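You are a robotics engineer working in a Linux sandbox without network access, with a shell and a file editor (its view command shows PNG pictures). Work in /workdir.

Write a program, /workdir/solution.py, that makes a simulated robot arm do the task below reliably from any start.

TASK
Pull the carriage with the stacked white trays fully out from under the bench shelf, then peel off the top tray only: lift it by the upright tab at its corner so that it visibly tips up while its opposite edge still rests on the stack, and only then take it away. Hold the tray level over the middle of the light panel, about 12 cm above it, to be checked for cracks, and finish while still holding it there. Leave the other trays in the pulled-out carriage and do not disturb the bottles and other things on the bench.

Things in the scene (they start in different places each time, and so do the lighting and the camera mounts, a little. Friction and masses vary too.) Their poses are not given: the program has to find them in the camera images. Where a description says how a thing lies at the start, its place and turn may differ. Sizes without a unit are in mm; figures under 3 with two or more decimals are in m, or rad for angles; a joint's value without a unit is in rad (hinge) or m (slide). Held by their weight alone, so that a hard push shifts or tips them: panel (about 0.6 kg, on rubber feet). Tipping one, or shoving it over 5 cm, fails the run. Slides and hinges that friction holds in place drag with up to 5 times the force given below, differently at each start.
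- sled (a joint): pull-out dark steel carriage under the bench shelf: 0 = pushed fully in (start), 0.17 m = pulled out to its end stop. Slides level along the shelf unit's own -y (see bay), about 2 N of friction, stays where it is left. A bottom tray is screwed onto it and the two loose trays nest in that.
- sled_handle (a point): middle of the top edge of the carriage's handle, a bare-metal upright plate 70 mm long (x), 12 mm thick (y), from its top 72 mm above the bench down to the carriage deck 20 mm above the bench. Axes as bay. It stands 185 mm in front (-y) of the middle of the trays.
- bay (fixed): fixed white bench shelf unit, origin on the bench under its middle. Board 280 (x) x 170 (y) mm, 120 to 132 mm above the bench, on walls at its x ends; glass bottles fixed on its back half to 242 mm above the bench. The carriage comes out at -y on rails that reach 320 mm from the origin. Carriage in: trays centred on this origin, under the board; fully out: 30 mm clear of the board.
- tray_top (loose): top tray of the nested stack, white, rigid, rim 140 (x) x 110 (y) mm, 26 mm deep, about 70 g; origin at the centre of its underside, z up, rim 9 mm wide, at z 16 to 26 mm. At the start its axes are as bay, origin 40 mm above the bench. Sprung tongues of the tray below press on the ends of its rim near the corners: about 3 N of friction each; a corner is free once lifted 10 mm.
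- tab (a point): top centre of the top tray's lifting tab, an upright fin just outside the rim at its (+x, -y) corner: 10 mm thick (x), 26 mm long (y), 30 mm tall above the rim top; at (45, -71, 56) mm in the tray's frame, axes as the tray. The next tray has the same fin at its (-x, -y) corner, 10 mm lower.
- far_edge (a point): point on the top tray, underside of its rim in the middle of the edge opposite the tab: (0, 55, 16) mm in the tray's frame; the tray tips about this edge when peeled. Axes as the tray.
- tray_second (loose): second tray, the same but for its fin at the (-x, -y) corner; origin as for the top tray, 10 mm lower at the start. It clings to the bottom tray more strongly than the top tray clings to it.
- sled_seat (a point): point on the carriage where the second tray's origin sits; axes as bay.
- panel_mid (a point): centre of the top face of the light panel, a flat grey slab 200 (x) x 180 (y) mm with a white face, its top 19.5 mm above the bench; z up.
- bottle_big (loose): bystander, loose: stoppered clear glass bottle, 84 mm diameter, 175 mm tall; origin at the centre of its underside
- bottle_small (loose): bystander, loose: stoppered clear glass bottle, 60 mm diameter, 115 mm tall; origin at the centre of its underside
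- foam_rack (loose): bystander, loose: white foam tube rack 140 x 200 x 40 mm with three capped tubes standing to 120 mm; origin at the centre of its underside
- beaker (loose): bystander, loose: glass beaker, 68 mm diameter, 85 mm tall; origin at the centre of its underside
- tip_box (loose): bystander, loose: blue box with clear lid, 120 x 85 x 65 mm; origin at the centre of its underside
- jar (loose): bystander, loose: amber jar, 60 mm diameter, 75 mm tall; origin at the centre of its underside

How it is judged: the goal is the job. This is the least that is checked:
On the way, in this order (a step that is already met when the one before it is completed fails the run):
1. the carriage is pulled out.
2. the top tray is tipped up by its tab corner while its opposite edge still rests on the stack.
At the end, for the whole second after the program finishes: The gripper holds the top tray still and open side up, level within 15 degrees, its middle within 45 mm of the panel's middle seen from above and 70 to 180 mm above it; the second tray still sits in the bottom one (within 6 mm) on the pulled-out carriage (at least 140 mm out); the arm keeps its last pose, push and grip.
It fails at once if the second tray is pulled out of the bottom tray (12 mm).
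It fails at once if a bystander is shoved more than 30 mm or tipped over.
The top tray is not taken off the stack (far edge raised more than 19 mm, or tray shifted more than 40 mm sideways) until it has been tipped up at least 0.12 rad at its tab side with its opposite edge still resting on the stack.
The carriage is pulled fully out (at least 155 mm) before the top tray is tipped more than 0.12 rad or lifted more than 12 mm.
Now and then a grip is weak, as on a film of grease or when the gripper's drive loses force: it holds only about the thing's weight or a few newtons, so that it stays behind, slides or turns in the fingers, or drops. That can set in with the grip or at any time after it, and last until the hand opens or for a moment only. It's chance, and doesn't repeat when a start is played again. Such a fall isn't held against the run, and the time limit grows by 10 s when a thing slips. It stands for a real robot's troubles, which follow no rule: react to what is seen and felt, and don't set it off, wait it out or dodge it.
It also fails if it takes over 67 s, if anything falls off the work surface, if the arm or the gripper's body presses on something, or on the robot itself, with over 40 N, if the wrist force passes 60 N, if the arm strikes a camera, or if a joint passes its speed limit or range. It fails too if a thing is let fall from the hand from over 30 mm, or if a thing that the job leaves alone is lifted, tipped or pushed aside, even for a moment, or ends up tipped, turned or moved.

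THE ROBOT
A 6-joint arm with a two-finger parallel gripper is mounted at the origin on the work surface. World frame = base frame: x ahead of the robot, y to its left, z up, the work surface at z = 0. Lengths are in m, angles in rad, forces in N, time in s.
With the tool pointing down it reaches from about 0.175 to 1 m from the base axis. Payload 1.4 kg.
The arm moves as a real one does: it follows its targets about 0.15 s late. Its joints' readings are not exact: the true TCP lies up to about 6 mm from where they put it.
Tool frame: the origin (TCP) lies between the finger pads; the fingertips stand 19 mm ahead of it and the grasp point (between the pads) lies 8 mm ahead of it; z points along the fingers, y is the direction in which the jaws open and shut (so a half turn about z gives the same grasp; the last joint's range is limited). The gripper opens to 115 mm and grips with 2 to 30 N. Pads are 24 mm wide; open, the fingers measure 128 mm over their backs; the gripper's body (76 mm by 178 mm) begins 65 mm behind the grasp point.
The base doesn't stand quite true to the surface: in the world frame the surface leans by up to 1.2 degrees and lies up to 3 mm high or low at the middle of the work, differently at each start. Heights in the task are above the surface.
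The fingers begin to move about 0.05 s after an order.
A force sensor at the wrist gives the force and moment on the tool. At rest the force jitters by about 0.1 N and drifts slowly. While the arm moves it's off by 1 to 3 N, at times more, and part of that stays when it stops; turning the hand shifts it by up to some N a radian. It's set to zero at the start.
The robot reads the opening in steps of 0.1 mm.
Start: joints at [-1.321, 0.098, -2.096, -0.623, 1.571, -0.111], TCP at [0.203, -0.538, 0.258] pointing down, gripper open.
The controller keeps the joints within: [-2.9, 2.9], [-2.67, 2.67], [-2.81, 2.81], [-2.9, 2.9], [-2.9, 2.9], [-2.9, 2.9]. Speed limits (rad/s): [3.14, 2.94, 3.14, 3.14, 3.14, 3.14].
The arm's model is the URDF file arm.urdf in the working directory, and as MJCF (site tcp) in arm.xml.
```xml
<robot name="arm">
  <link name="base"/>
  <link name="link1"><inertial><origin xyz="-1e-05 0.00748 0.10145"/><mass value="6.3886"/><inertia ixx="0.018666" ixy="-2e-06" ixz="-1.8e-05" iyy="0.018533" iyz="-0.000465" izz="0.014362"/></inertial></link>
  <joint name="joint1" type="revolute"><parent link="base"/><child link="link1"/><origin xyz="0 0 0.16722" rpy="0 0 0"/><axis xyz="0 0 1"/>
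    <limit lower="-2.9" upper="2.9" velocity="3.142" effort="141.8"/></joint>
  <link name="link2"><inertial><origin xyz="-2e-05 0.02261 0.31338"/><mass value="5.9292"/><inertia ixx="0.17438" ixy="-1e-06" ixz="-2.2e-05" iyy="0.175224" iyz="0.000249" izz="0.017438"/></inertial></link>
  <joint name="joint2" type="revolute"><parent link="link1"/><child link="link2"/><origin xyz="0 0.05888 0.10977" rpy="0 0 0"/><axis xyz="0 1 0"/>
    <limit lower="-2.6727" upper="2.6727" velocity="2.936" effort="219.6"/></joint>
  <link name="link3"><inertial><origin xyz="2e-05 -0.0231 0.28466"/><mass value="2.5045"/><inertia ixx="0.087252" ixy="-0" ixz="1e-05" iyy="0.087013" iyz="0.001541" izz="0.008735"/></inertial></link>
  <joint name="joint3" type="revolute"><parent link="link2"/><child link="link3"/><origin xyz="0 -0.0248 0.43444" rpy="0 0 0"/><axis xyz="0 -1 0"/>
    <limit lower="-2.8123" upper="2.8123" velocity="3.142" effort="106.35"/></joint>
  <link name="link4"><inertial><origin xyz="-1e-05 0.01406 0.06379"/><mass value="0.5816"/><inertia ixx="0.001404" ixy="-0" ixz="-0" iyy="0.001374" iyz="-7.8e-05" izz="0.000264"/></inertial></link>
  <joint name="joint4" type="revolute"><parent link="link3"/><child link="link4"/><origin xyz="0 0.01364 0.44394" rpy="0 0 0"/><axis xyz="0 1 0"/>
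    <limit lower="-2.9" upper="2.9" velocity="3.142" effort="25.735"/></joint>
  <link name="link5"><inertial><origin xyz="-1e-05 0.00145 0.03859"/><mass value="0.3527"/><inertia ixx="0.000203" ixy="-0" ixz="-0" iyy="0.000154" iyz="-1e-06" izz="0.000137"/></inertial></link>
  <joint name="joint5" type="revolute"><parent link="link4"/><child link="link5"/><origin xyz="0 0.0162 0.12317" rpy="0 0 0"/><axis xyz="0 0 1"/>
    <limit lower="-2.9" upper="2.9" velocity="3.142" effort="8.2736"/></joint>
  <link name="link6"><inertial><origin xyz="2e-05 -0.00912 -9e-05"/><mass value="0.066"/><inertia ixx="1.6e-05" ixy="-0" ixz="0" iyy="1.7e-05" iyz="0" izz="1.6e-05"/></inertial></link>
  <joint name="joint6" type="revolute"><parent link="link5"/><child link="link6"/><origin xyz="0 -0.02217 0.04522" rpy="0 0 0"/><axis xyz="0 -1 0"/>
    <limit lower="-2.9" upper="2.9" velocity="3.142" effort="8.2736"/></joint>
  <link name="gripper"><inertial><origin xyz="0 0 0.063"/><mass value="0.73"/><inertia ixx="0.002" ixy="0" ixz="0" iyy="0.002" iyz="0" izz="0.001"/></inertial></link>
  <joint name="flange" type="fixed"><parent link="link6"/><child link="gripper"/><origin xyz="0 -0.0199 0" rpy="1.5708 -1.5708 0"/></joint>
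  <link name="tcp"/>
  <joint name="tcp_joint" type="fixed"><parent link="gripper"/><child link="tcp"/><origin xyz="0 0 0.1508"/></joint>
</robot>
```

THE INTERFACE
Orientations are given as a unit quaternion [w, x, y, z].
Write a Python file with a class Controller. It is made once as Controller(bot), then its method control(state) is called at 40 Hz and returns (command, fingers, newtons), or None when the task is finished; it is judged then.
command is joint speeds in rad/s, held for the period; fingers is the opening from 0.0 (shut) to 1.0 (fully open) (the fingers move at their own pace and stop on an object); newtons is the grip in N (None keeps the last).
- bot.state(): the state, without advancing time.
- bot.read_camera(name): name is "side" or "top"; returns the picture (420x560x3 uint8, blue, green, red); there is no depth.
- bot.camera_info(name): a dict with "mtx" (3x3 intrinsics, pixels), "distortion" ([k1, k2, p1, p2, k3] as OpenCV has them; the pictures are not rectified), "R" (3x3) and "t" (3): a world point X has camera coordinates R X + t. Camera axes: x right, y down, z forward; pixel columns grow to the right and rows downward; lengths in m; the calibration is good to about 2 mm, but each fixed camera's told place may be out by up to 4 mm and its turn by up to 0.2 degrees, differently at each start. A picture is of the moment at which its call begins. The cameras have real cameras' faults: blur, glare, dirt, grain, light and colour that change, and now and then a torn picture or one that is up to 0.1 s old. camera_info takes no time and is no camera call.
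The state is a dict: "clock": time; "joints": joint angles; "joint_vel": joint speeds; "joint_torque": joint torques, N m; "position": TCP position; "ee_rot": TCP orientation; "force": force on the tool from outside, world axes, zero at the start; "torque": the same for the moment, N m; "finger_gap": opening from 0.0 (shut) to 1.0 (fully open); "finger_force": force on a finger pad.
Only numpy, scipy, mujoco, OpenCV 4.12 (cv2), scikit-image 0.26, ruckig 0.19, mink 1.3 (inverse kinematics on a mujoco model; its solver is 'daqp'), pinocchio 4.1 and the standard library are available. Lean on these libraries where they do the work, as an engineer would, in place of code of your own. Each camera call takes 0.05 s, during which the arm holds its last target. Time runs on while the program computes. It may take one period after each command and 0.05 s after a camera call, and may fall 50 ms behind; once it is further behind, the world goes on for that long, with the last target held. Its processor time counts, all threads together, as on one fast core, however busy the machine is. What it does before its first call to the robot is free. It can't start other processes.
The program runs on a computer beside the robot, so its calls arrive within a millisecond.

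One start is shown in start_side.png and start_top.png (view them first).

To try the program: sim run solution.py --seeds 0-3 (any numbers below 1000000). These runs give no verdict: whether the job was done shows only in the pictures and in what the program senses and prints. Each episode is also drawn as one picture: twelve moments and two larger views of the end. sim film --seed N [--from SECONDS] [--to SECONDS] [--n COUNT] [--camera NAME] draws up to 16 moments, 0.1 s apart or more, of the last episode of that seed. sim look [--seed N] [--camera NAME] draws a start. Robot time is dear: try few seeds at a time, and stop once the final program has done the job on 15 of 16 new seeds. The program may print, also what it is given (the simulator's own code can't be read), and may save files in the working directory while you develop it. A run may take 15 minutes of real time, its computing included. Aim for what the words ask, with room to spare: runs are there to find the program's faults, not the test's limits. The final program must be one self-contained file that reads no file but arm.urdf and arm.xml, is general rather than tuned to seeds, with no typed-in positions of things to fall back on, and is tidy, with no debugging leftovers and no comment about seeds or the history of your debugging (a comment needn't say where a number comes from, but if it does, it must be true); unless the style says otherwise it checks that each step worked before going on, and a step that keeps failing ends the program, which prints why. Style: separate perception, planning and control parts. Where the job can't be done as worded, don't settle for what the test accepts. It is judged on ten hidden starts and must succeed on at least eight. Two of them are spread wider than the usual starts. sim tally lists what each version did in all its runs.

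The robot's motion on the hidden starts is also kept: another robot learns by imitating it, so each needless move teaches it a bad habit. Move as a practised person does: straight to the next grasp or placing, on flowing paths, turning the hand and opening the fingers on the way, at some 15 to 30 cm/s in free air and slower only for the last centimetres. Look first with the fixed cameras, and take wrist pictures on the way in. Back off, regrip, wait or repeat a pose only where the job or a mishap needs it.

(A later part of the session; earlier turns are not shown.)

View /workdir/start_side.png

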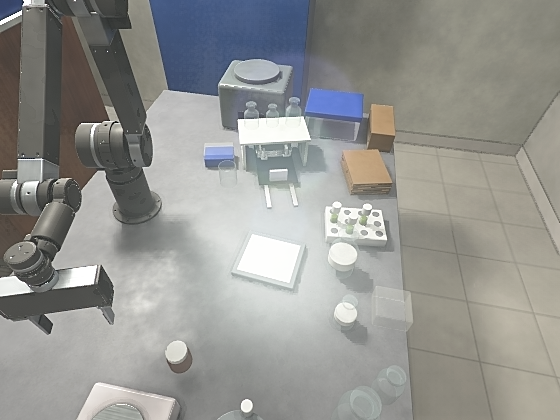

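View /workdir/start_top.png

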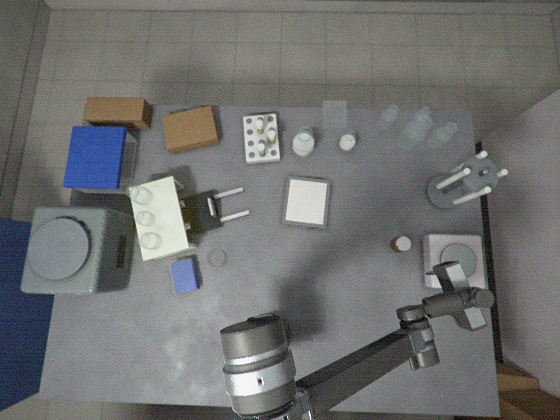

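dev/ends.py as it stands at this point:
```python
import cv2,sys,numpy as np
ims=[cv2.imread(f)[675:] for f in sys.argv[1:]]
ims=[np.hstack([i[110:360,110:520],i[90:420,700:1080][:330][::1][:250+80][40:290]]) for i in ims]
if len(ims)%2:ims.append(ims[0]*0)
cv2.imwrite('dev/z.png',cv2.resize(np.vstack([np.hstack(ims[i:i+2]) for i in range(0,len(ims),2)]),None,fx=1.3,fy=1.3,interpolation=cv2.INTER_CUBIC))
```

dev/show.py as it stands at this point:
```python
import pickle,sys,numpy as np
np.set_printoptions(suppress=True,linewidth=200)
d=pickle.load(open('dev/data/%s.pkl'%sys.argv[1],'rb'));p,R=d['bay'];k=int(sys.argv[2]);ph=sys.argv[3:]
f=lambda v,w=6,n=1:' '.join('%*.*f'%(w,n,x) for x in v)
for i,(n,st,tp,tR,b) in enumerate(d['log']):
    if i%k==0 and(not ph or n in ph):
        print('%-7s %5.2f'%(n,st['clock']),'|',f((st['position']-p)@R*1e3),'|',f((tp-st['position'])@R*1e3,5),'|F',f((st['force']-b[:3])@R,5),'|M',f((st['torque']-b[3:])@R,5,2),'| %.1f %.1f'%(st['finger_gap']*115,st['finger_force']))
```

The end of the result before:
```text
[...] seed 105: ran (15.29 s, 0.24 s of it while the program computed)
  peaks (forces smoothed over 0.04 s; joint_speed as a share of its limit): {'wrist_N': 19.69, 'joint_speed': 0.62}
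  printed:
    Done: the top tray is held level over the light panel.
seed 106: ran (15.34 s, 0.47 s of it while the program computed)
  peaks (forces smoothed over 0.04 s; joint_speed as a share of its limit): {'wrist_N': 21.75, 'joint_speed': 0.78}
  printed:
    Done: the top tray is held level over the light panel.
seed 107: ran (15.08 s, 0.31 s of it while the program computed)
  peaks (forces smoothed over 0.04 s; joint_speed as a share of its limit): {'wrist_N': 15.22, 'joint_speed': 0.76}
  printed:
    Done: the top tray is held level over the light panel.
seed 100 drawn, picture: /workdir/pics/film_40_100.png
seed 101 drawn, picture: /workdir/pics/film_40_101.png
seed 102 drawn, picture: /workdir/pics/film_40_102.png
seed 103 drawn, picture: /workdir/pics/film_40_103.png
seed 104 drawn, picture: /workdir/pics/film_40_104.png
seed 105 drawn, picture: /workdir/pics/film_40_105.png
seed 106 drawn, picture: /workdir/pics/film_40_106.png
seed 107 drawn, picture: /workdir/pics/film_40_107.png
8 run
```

```bash
cd /workdir; python3 dev/ends.py pics/film_40_10*.png; sim film --seed 103 --from 8.8 --to 11.8 --n 16; sim tally | tail -14
```

View /workdir/dev/z.png

```text
picture: /workdir/pics/part_3_103.png
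version 1, dev/grab.py: 2 runs, on seeds 0-1; peak wrist force 0 N, highest fall 0 mm, largest shift of a thing to be left alone 0 mm
version 2, dev/grab.py: 14 runs, on seeds 2-15; peak wrist force 0 N, highest fall 0 mm, largest shift of a thing to be left alone 0 mm
version 3, dev/exp.py: 1 runs, on seeds 3; peak wrist force 53 N, highest fall 0 mm, largest shift of a thing to be left alone 0 mm
version 4, dev/exp.py: 2 runs, on seeds 1-2; peak wrist force 28 N, highest fall 0 mm, largest shift of a thing to be left alone 0 mm
version 5, dev/exp.py: 2 runs, on seeds 11-12; peak wrist force 25 N, highest fall 19 mm, largest shift of a thing to be left alone 0 mm
version 6, dev/exp.py: 6 runs, on seeds 20-25; peak wrist force 22 N, highest fall 0 mm, largest shift of a thing to be left alone 0 mm
version 7, dev/exp.py: 1 runs, on seeds 21; peak wrist force 21 N, highest fall 0 mm, largest shift of a thing to be left alone 0 mm
version 8, dev/exp.py: 1 runs, on seeds 22; peak wrist force 16 N, highest fall 82 mm, largest shift of a thing to be left alone 0 mm
version 9, dev/exp.py: 1 runs, on seeds 30; peak wrist force 20 N, highest fall 0 mm, largest shift of a thing to be left alone 0 mm
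version 10, dev/exp.py: 1 runs, on seeds 31; peak wrist force 22 N, highest fall 5 mm, largest shift of a thing to be left alone 0 mm
version 11, dev/exp.py: 1 runs, on seeds 32; peak wrist force 19 N, highest fall 8 mm, largest shift of a thing to be left alone 5 mm
version 12, solution.py as it stands: 8 runs, on seeds 100-107; peak wrist force 29 N, highest fall 0 mm, largest shift of a thing to be left alone 0 mm
```

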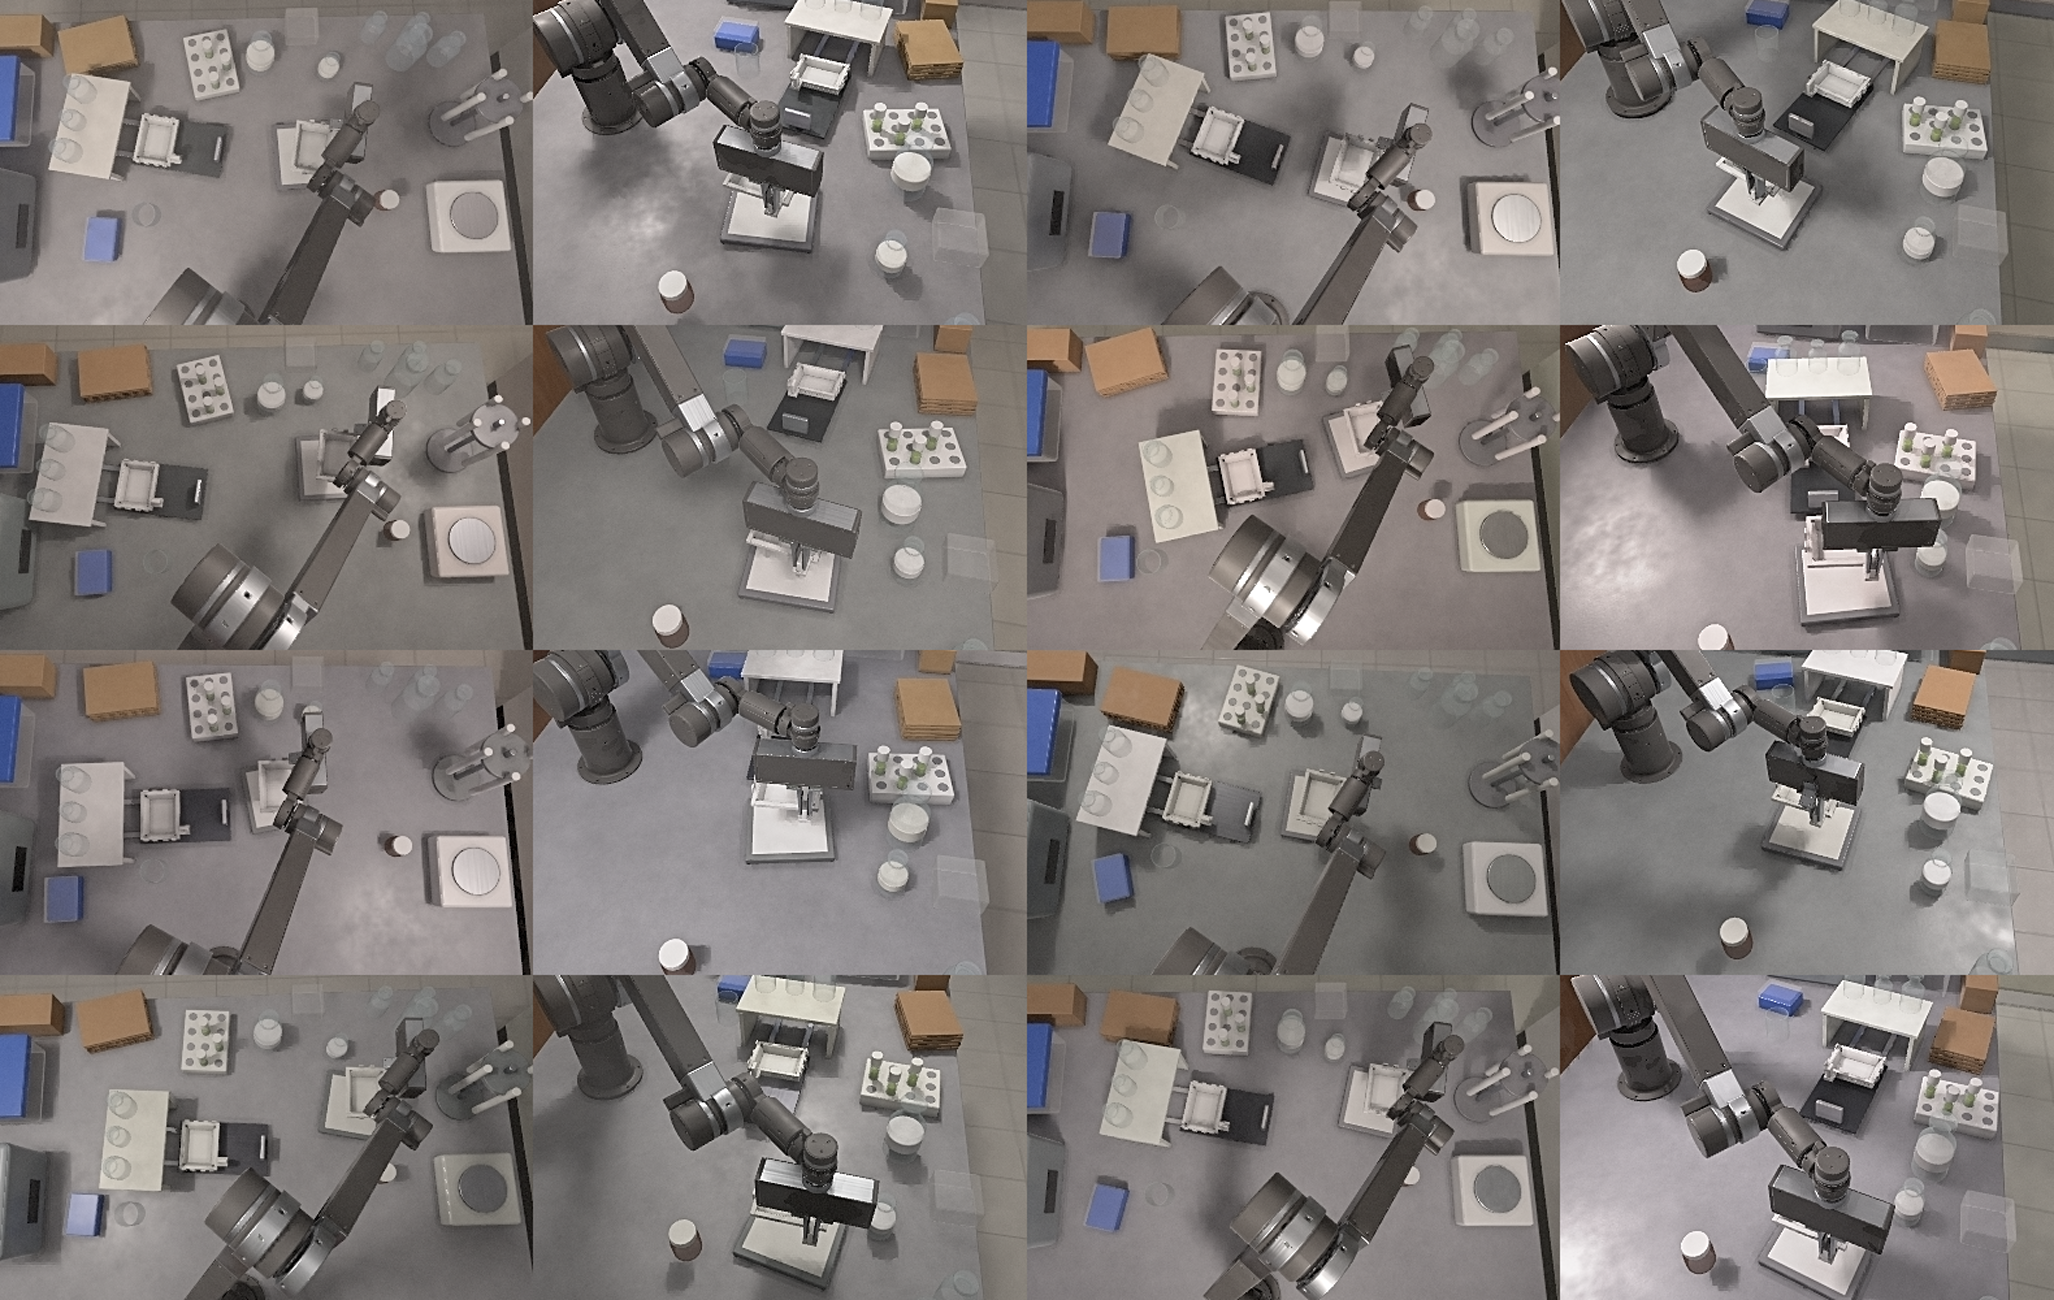

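View /workdir/pics/part_3_103.png

```bash
cd /workdir; python3 - <<'E'
import pickle,cv2,numpy as np
d=pickle.load(open('dev/data/y5890_3014.pkl','rb'));c=[]
for ph,t,p,R,fr in d['pics']:
    c.append(np.vstack([cv2.resize(np.median(fr['top'],0).astype('u1')[130:290,280:480],None,fx=3.5,fy=3.5,interpolation=cv2.INTER_CUBIC),cv2.resize(np.median(fr['side'],0).astype('u1')[260:420,140:340],None,fx=3.5,fy=3.5,interpolation=cv2.INTER_CUBIC)]))
cv2.imwrite('dev/z.png',np.hstack(c))
E
python3 dev/show.py y5890_3014 3 | awk '$2>18 && $2<28.5' | awk 'NR%2'
```

View /workdir/dev/z.png

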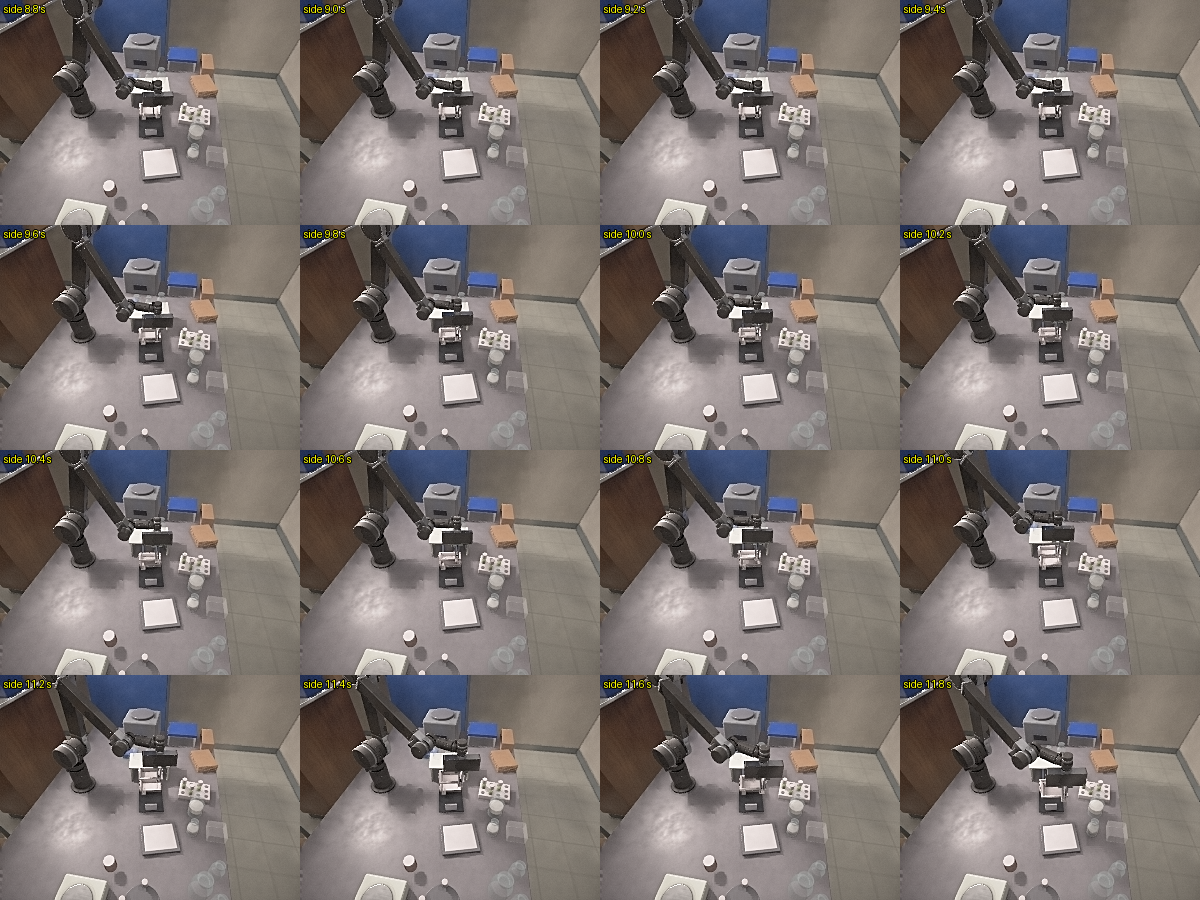

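```text
pinch   18.05 | -110.1 -663.1   70.6 |  -0.8   0.7  -1.1 |F  -0.1   0.1  -0.3 |M  0.01 -0.04 -0.01 | 10.1 3.0
carry   18.20 | -110.1 -663.1   70.5 |  -0.8   0.7  -0.2 |F   0.0   0.2  -0.1 |M  0.02 -0.04 -0.01 | 9.7 30.0
carry   18.35 | -110.3 -662.9   70.9 |  -0.5   0.5   8.0 |F  -0.1  -0.1  -1.5 |M -0.06 -0.05 -0.01 | 9.7 30.0
carry   18.50 | -110.4 -662.9   78.3 |  -0.5   0.5  16.6 |F  -0.2  -0.2  -1.6 |M -0.07 -0.03 -0.01 | 9.7 30.0
carry   18.65 | -110.6 -662.7   94.5 |  -0.2   0.3  32.0 |F   0.5   0.7  -2.5 |M -0.06 -0.03  0.00 | 9.7 30.0
carry   18.80 | -110.9 -662.3  124.0 |   0.2  -0.1  37.9 |F  -0.1  -0.0  -0.9 |M -0.06 -0.03 -0.00 | 9.7 30.0
carry   18.95 | -109.7 -663.4  160.9 |  -1.1   1.0  21.0 |F   0.0  -0.1  -1.6 |M -0.06 -0.03 -0.01 | 9.7 30.0
carry   19.10 | -109.3 -663.7  183.7 |  -1.5   1.4   2.8 |F   0.4   0.1  -0.9 |M -0.05 -0.02 -0.00 | 9.7 30.0
carry   19.25 | -109.9 -663.1  187.9 |  -0.8   0.8  -1.4 |F   0.1   0.7  -1.2 |M  0.00 -0.02 -0.00 | 10.1 30.0
carry   19.40 | -110.5 -662.7  186.7 |  -0.3   0.3  -0.2 |F   0.2  -0.6  -1.4 |M -0.20 -0.15 -0.00 | 9.2 30.0
find_tray 19.55 | -110.3 -662.9  186.9 |  -0.4   0.5  -0.4 |F   0.1   0.3  -0.2 |M -0.01  0.00  0.00 | 9.0 0.0
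find_tray 19.70 | -110.2 -662.9  187.0 |  -0.5   0.5  -0.0 |F  -0.1   0.2  -0.2 |M -0.00  0.01 -0.01 | 31.6 0.0
find_tray 19.85 | -110.4 -662.7  187.3 |  -0.7   1.2   9.9 |F  -0.5   0.1  -0.7 |M -0.00  0.01  0.00 | 44.3 0.0
find_tray 20.00 | -111.6 -661.6  196.1 |  -4.2   9.2  25.0 |F   0.6   0.3  -0.1 |M -0.01  0.00 -0.02 | 45.0 0.0
find_tray 20.15 | -115.3 -654.0  220.6 | -14.2  28.2  26.7 |F   0.1  -0.6   0.4 |M -0.05 -0.02 -0.01 | 45.0 0.0
find_tray 20.30 | -127.1 -630.2  247.6 | -19.8  38.4  17.0 |F   0.5  -0.3   0.4 |M -0.02 -0.01 -0.01 | 45.0 0.0
find_tray 20.45 | -144.2 -596.8  266.6 | -21.1  40.8   9.5 |F  -0.2   0.2   0.4 |M -0.00  0.01 -0.00 | 45.0 0.0
find_tray 20.60 | -162.7 -560.8  278.6 | -21.6  41.5   5.4 |F   0.4   0.9   0.2 |M  0.00  0.00 -0.01 | 45.0 0.0
find_tray 20.75 | -181.6 -524.0  286.8 | -21.7  41.7   2.9 |F  -1.3   0.9   0.2 |M  0.00  0.01 -0.01 | 45.0 0.0
find_tray 20.90 | -200.6 -486.8  292.5 | -21.8  41.7   1.0 |F  -0.4  -1.5  -0.9 |M  0.00  0.01  0.00 | 45.0 0.0
find_tray 21.05 | -219.7 -449.5  296.5 | -21.9  41.7  -0.4 |F  -1.1   0.7   0.5 |M -0.00  0.01 -0.01 | 45.0 0.0
find_tray 21.20 | -238.9 -412.1  299.2 | -21.9  41.6  -1.5 |F   0.1   0.4  -0.6 |M -0.01  0.01 -0.00 | 45.0 0.0
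find_tray 21.35 | -258.0 -374.8  300.9 | -19.5  36.8  -2.5 |F  -0.9   0.4  -0.3 |M  0.01  0.02 -0.01 | 45.0 0.0
find_tray 21.50 | -274.6 -342.5  302.1 | -12.6  23.3  -3.6 |F  -0.3   0.7  -0.3 |M  0.03  0.03 -0.01 | 45.0 0.0
find_tray 21.65 | -284.8 -322.6  302.6 |  -4.9   8.3  -4.0 |F   0.1   0.8   0.1 |M  0.04  0.04 -0.00 | 45.0 0.0
find_tray 21.80 | -288.3 -315.9  301.3 |  -1.4   1.6  -2.7 |F  -0.1   0.1  -0.3 |M  0.01  0.02 -0.01 | 45.0 0.0
approach 21.95 | -288.9 -315.1  300.1 |  -0.6   0.3  -1.6 |F  -0.0   0.1   0.0 |M  0.01  0.01 -0.00 | 45.0 0.0
approach 22.72 | -289.2 -315.0  299.5 |   3.2  -9.4  -2.2 |F   0.0   0.1   0.1 |M  0.02  0.01  0.00 | 45.0 0.0
approach 22.87 | -285.7 -324.2  298.7 |   8.8 -24.7  -4.3 |F   0.3   0.4  -0.2 |M  0.04  0.03 -0.01 | 45.0 0.0
approach 23.02 | -276.8 -347.5  296.1 |  13.7 -38.5  -6.3 |F  -0.2   0.5  -0.3 |M  0.04  0.02 -0.01 | 45.0 0.0
approach 23.17 | -263.7 -382.7  291.7 |  15.1 -42.5  -6.7 |F   0.4  -0.0  -0.2 |M  0.00  0.00 -0.02 | 45.0 0.0
approach 23.32 | -249.5 -421.6  286.3 |  15.5 -42.8  -6.2 |F  -0.2   0.3   0.1 |M  0.01  0.00 -0.01 | 45.0 0.0
approach 23.47 | -235.2 -460.7  281.2 |  15.6 -42.7  -6.2 |F  -0.0   0.1  -0.0 |M  0.00  0.01 -0.01 | 45.0 0.0
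approach 23.62 | -220.8 -499.9  276.0 |  15.7 -42.6  -6.2 |F  -0.1   0.4  -0.0 |M  0.01  0.01 -0.01 | 45.0 0.0
approach 23.77 | -206.3 -539.0  270.7 |  15.7 -42.4  -6.5 |F   0.1   0.5  -0.6 |M -0.01  0.01 -0.00 | 45.0 0.0
approach 23.92 | -191.9 -578.1  265.0 |  15.7 -42.3  -7.0 |F  -0.0  -0.5  -0.1 |M -0.01  0.01 -0.01 | 45.0 0.0
approach 24.07 | -177.4 -617.1  258.8 |  15.8 -42.1  -7.7 |F  -0.3  -0.2  -0.2 |M -0.01  0.02 -0.00 | 45.0 0.0
approach 24.22 | -163.0 -655.9  251.9 |  15.7 -41.8  -9.1 |F  -0.2   0.1  -0.3 |M -0.00  0.01 -0.00 | 45.0 0.0
approach 24.37 | -148.6 -694.5  243.7 |  15.5 -41.1 -11.6 |F  -0.2   0.3   0.0 |M -0.01 -0.01 -0.01 | 45.0 0.0
approach 24.52 | -134.4 -732.6  233.1 |  15.1 -39.3 -16.4 |F  -0.0  -1.2   0.1 |M -0.03  0.01 -0.00 | 45.0 0.0
approach 24.67 | -120.5 -769.2  218.3 |  13.3 -33.8 -26.4 |F   0.1   0.9   0.3 |M -0.03  0.00 -0.01 | 45.0 0.0
approach 24.82 | -108.1 -801.0  194.7 |   8.3 -19.6 -39.6 |F   0.2  -0.4  -0.2 |M -0.05  0.00 -0.01 | 45.0 0.0
approach 24.97 | -100.4 -820.1  158.9 |   3.4  -5.1 -45.4 |F  -0.2  -0.3  -0.5 |M -0.05  0.00 -0.02 | 45.0 0.0
approach 25.12 |  -97.6 -825.7  117.1 |   1.5   0.8 -37.8 |F  -0.6   0.5  -0.1 |M -0.03  0.02 -0.01 | 45.0 0.0
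approach 25.27 |  -97.2 -826.2   81.7 |   1.2   2.0 -21.0 |F   0.1   2.0   0.8 |M -0.03  0.02 -0.02 | 45.0 0.0
approach 25.42 |  -97.2 -825.6   61.7 |   1.4   1.7 -10.0 |F  -0.2   1.4   0.1 |M -0.03  0.02 -0.01 | 45.0 0.0
approach 25.57 |  -95.8 -825.5   54.4 |   0.0   1.9  -8.6 |F  -1.0   1.2   0.5 |M -0.04  0.01 -0.01 | 45.0 0.0
approach 25.72 |  -95.4 -824.6   48.6 |  -0.4   1.0  -2.9 |F  -0.4   0.9   0.2 |M -0.03  0.02 -0.00 | 45.0 0.0
pinch   25.87 |  -95.2 -824.5   47.6 |  -0.6   0.9  -1.8 |F  -0.2   0.0   0.1 |M -0.03  0.02 -0.00 | 45.0 0.0
pinch   26.02 |  -95.1 -824.5   47.6 |  -0.7   0.9  -1.9 |F  -0.3   0.1   0.1 |M -0.03  0.02 -0.02 | 27.8 0.0
pinch   26.17 |  -94.9 -824.6   47.5 |  -0.8   1.0  -1.7 |F  -0.7  -0.7   1.1 |M -0.07  0.10  0.07 | 10.1 3.0
carry   26.32 |  -94.9 -824.6   47.5 |  -0.9   1.0  -1.2 |F  -0.5   0.4   2.1 |M  0.11  0.08  0.02 | 9.8 30.0
carry   26.47 |  -94.9 -824.6   47.5 |  -1.1  -0.1   6.3 |F   0.3  -0.3   1.0 |M -0.09 -0.10 -0.03 | 9.8 30.0
carry   26.62 |  -95.4 -824.1   52.0 |  -0.8  -1.8  11.2 |F   0.7   0.2  -1.2 |M -0.10 -0.01 -0.02 | 9.8 30.0
carry   26.77 |  -95.4 -825.8   63.6 |  -1.4  -2.9  20.8 |F  -0.2  -0.1  -1.6 |M -0.09 -0.01 -0.01 | 9.8 30.0
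carry   26.92 |  -96.4 -828.6   83.5 |  -1.4  -4.3  37.2 |F  -0.4  -0.3  -2.5 |M -0.09 -0.01 -0.01 | 9.8 30.0
carry   27.07 |  -97.4 -832.9  118.5 |  -2.0  -2.2  44.1 |F   0.3  -0.2  -0.4 |M -0.10 -0.01 -0.02 | 9.8 30.0
carry   27.22 |  -98.6 -835.9  161.3 |  -3.3   6.6  42.6 |F   0.0   0.2  -0.9 |M -0.09 -0.02 -0.01 | 9.8 30.0
carry   27.37 | -101.4 -831.3  203.1 |  -5.1  25.7  32.5 |F   0.2  -0.5  -0.3 |M -0.11 -0.01 -0.01 | 9.8 30.0
carry   27.52 | -105.2 -810.0  236.6 |  -7.1  43.2  12.7 |F  -0.3  -0.2   0.0 |M -0.10 -0.01  0.00 | 9.8 30.0
carry   27.67 | -111.0 -772.9  252.5 |  -7.1  47.7  -2.3 |F   0.3  -0.7  -0.5 |M -0.07 -0.01 -0.00 | 9.8 30.0
carry   27.82 | -116.9 -731.2  254.2 |  -6.2  43.7 -14.7 |F  -0.9   0.3  -0.9 |M -0.03 -0.01 -0.00 | 9.8 30.0
carry   27.97 | -121.8 -694.4  245.0 |  -3.5  23.1 -30.4 |F   0.6   0.4   0.3 |M  0.01  0.00 -0.01 | 9.8 30.0
carry   28.12 | -124.2 -675.8  223.6 |  -1.3   6.0 -30.8 |F   0.4   0.2  -1.0 |M -0.00 -0.01 -0.01 | 9.8 30.0
carry   28.27 | -125.3 -671.6  199.7 |  -0.2   1.7 -13.2 |F  -0.3   0.4  -2.0 |M -0.03 -0.01 -0.02 | 9.8 30.0
carry   28.42 | -125.3 -671.3  189.7 |  -0.3   1.4  -3.2 |F  -0.1   0.1  -1.1 |M -0.06 -0.02 -0.01 | 9.8 30.0
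```

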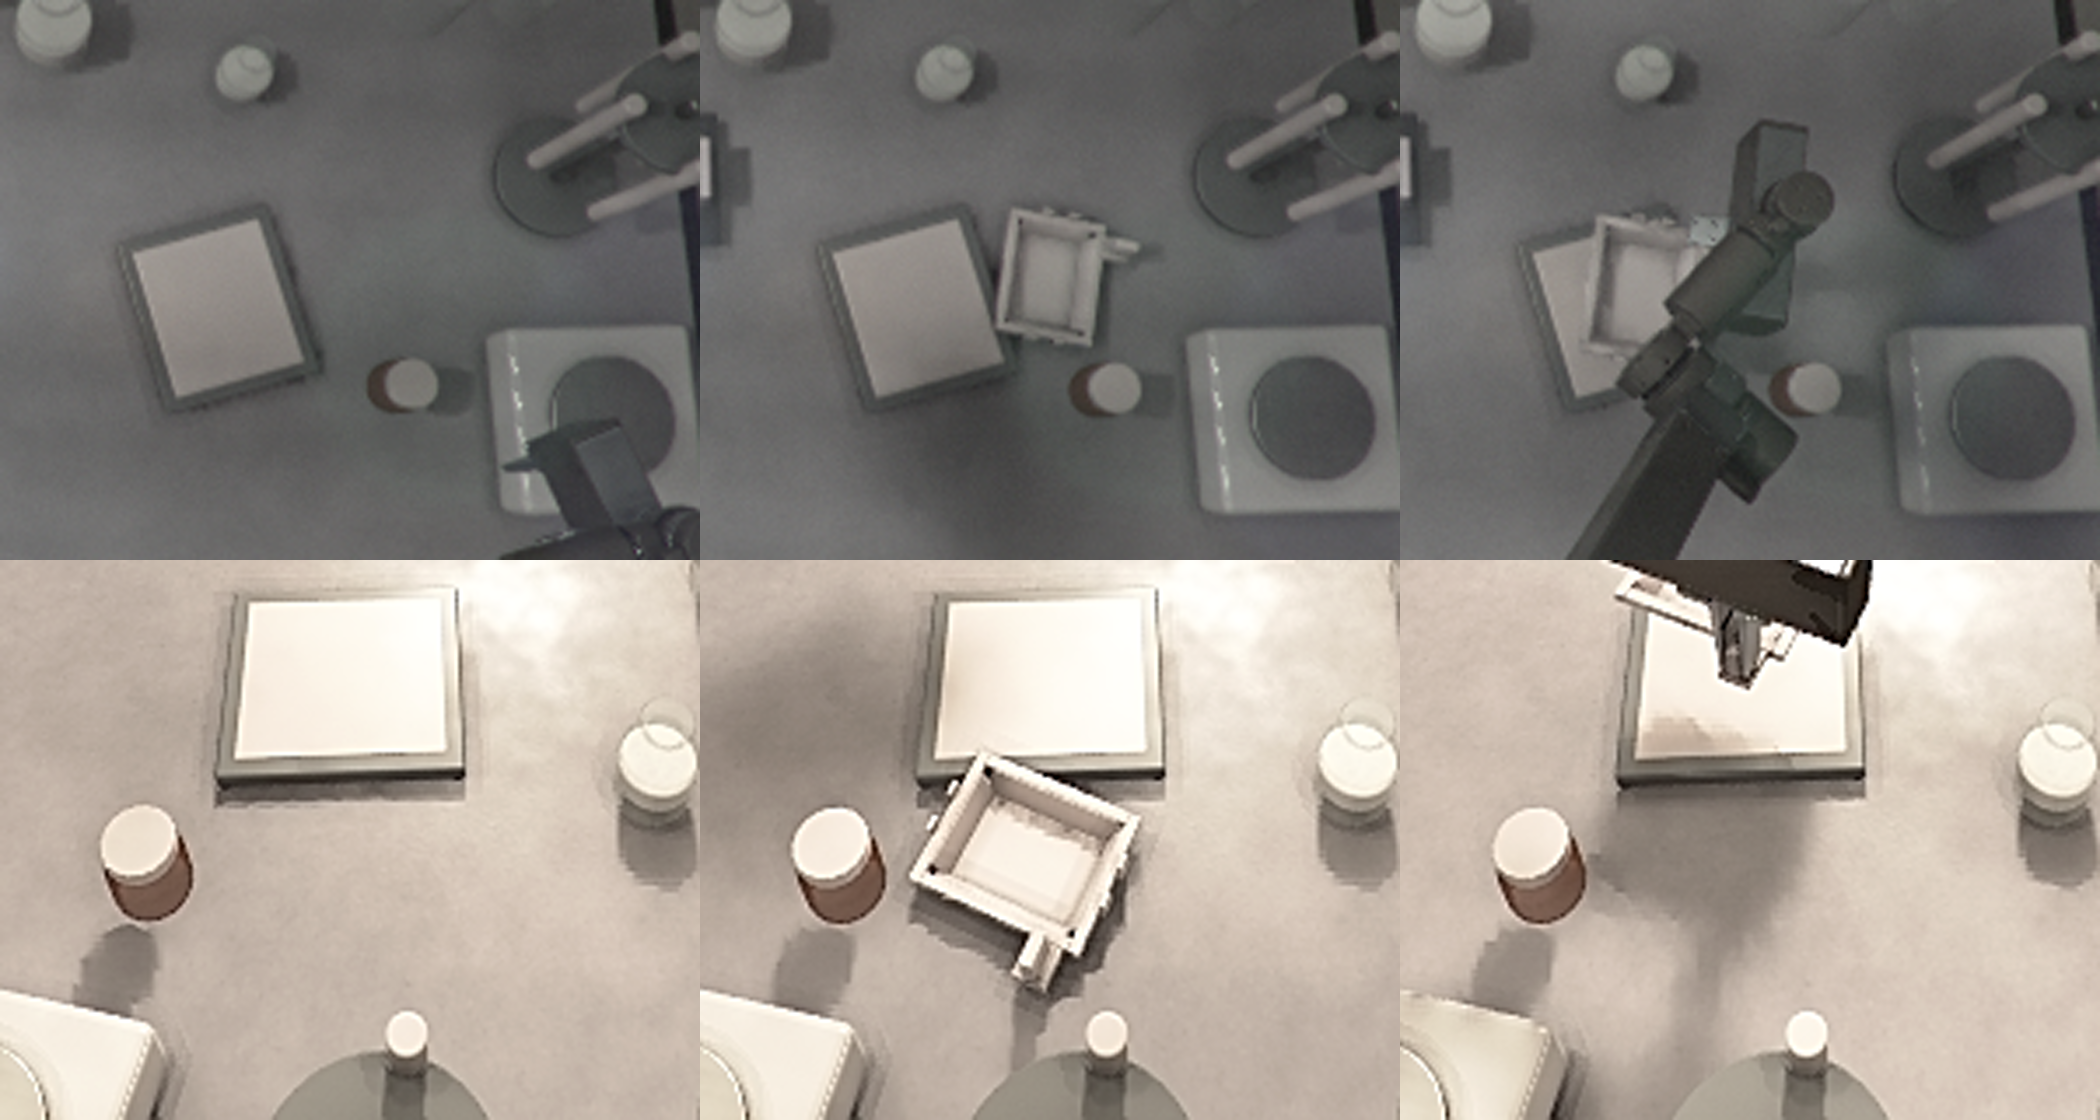

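```bash
cd /workdir; sim run solution.py --seeds 108-115 | grep -v "printed\|drawn"; python3 dev/ends.py $(ls -t pics/film_*_1[01][0-9].png | head -8 | sort); sim tally | tail -1
```

View /workdir/dev/z.png

```text
seed 108: ran (16.6 s, 0.17 s of it while the program computed)
  peaks (forces smoothed over 0.04 s; joint_speed as a share of its limit): {'wrist_N': 21.39, 'joint_speed': 0.77}
    Done: the top tray is held level over the light panel.
seed 109: ran (14.6 s, 0.17 s of it while the program computed)
  peaks (forces smoothed over 0.04 s; joint_speed as a share of its limit): {'wrist_N': 24.35, 'joint_speed': 0.78}
    Done: the top tray is held level over the light panel.
seed 110: ran (16.06 s, 0.18 s of it while the program computed)
  peaks (forces smoothed over 0.04 s; joint_speed as a share of its limit): {'wrist_N': 16.12, 'joint_speed': 0.77}
    Done: the top tray is held level over the light panel.
seed 111: ran (15.32 s, 0.12 s of it while the program computed)
  peaks (forces smoothed over 0.04 s; joint_speed as a share of its limit): {'wrist_N': 23.91, 'joint_speed': 0.77}
    Done: the top tray is held level over the light panel.
seed 112: ran (15.93 s, 0.28 s of it while the program computed)
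  peaks (forces smoothed over 0.04 s; joint_speed as a share of its limit): {'wrist_N': 23.35, 'joint_speed': 0.76}
    Done: the top tray is held level over the light panel.
seed 113: ran (14.82 s, 0.3 s of it while the program computed)
  peaks (forces smoothed over 0.04 s; joint_speed as a share of its limit): {'wrist_N': 21.97, 'joint_speed': 0.77}
    Done: the top tray is held level over the light panel.
seed 114: ran (16.73 s, 0.28 s of it while the program computed)
  peaks (forces smoothed over 0.04 s; joint_speed as a share of its limit): {'wrist_N': 20.75, 'joint_speed': 0.76}
    Done: the top tray is held level over the light panel.
seed 115: ran (14.75 s, 0.45 s of it while the program computed)
  peaks (forces smoothed over 0.04 s; joint_speed as a share of its limit): {'wrist_N': 21.07, 'joint_speed': 0.78}
    Done: the top tray is held level over the light panel.
8 run
version 12, solution.py as it stands: 16 runs, on seeds 100-115; peak wrist force 29 N, highest fall 0 mm, largest shift of a thing to be left alone 0 mm
```

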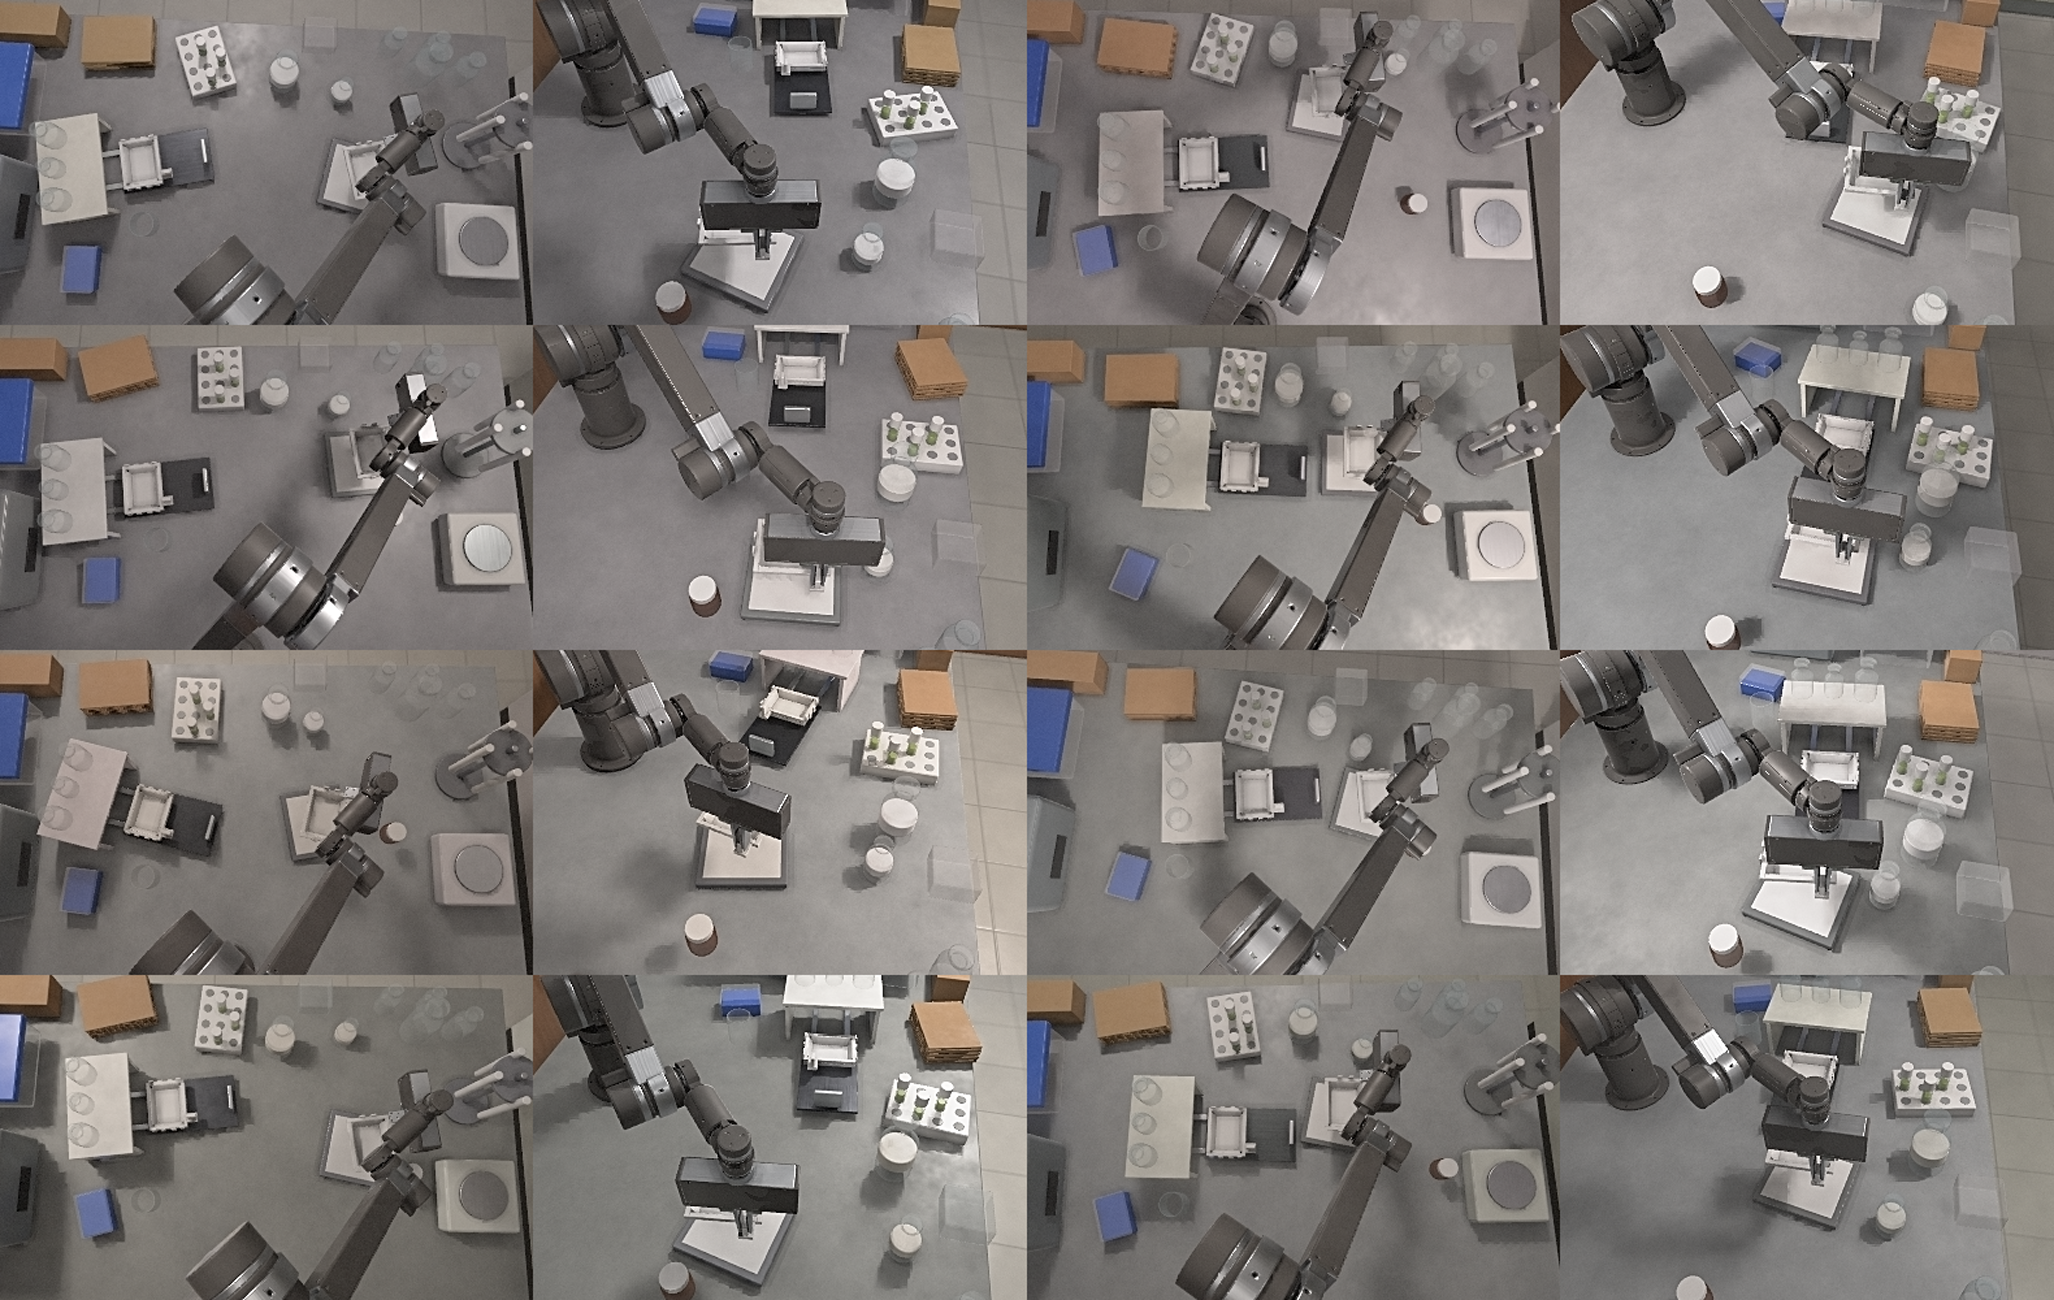

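```bash
cd /workdir; python3 - <<'E'
import ast,re
s=open('solution.py').read();t=ast.parse(s)
names=[n.name for n in ast.walk(t) if isinstance(n,(ast.FunctionDef,ast.ClassDef))]+re.findall(r'^([A-Z_]+) =',s,re.M)
print('used once:',[n for n in set(names) if len(re.findall(r'\b%s\b'%n,s))<2],'lines',s.count('\n'))
E
grep -niE "seed|debug|pickle|open\(" solution.py; rm -rf __pycache__; sim tally | tail -1
```

```text
used once: ['__add__', '__matmul__', 'Controller'] lines 803
version 12, solution.py as it stands: 16 runs, on seeds 100-115; peak wrist force 29 N, highest fall 0 mm, largest shift of a thing to be left alone 0 mm
```

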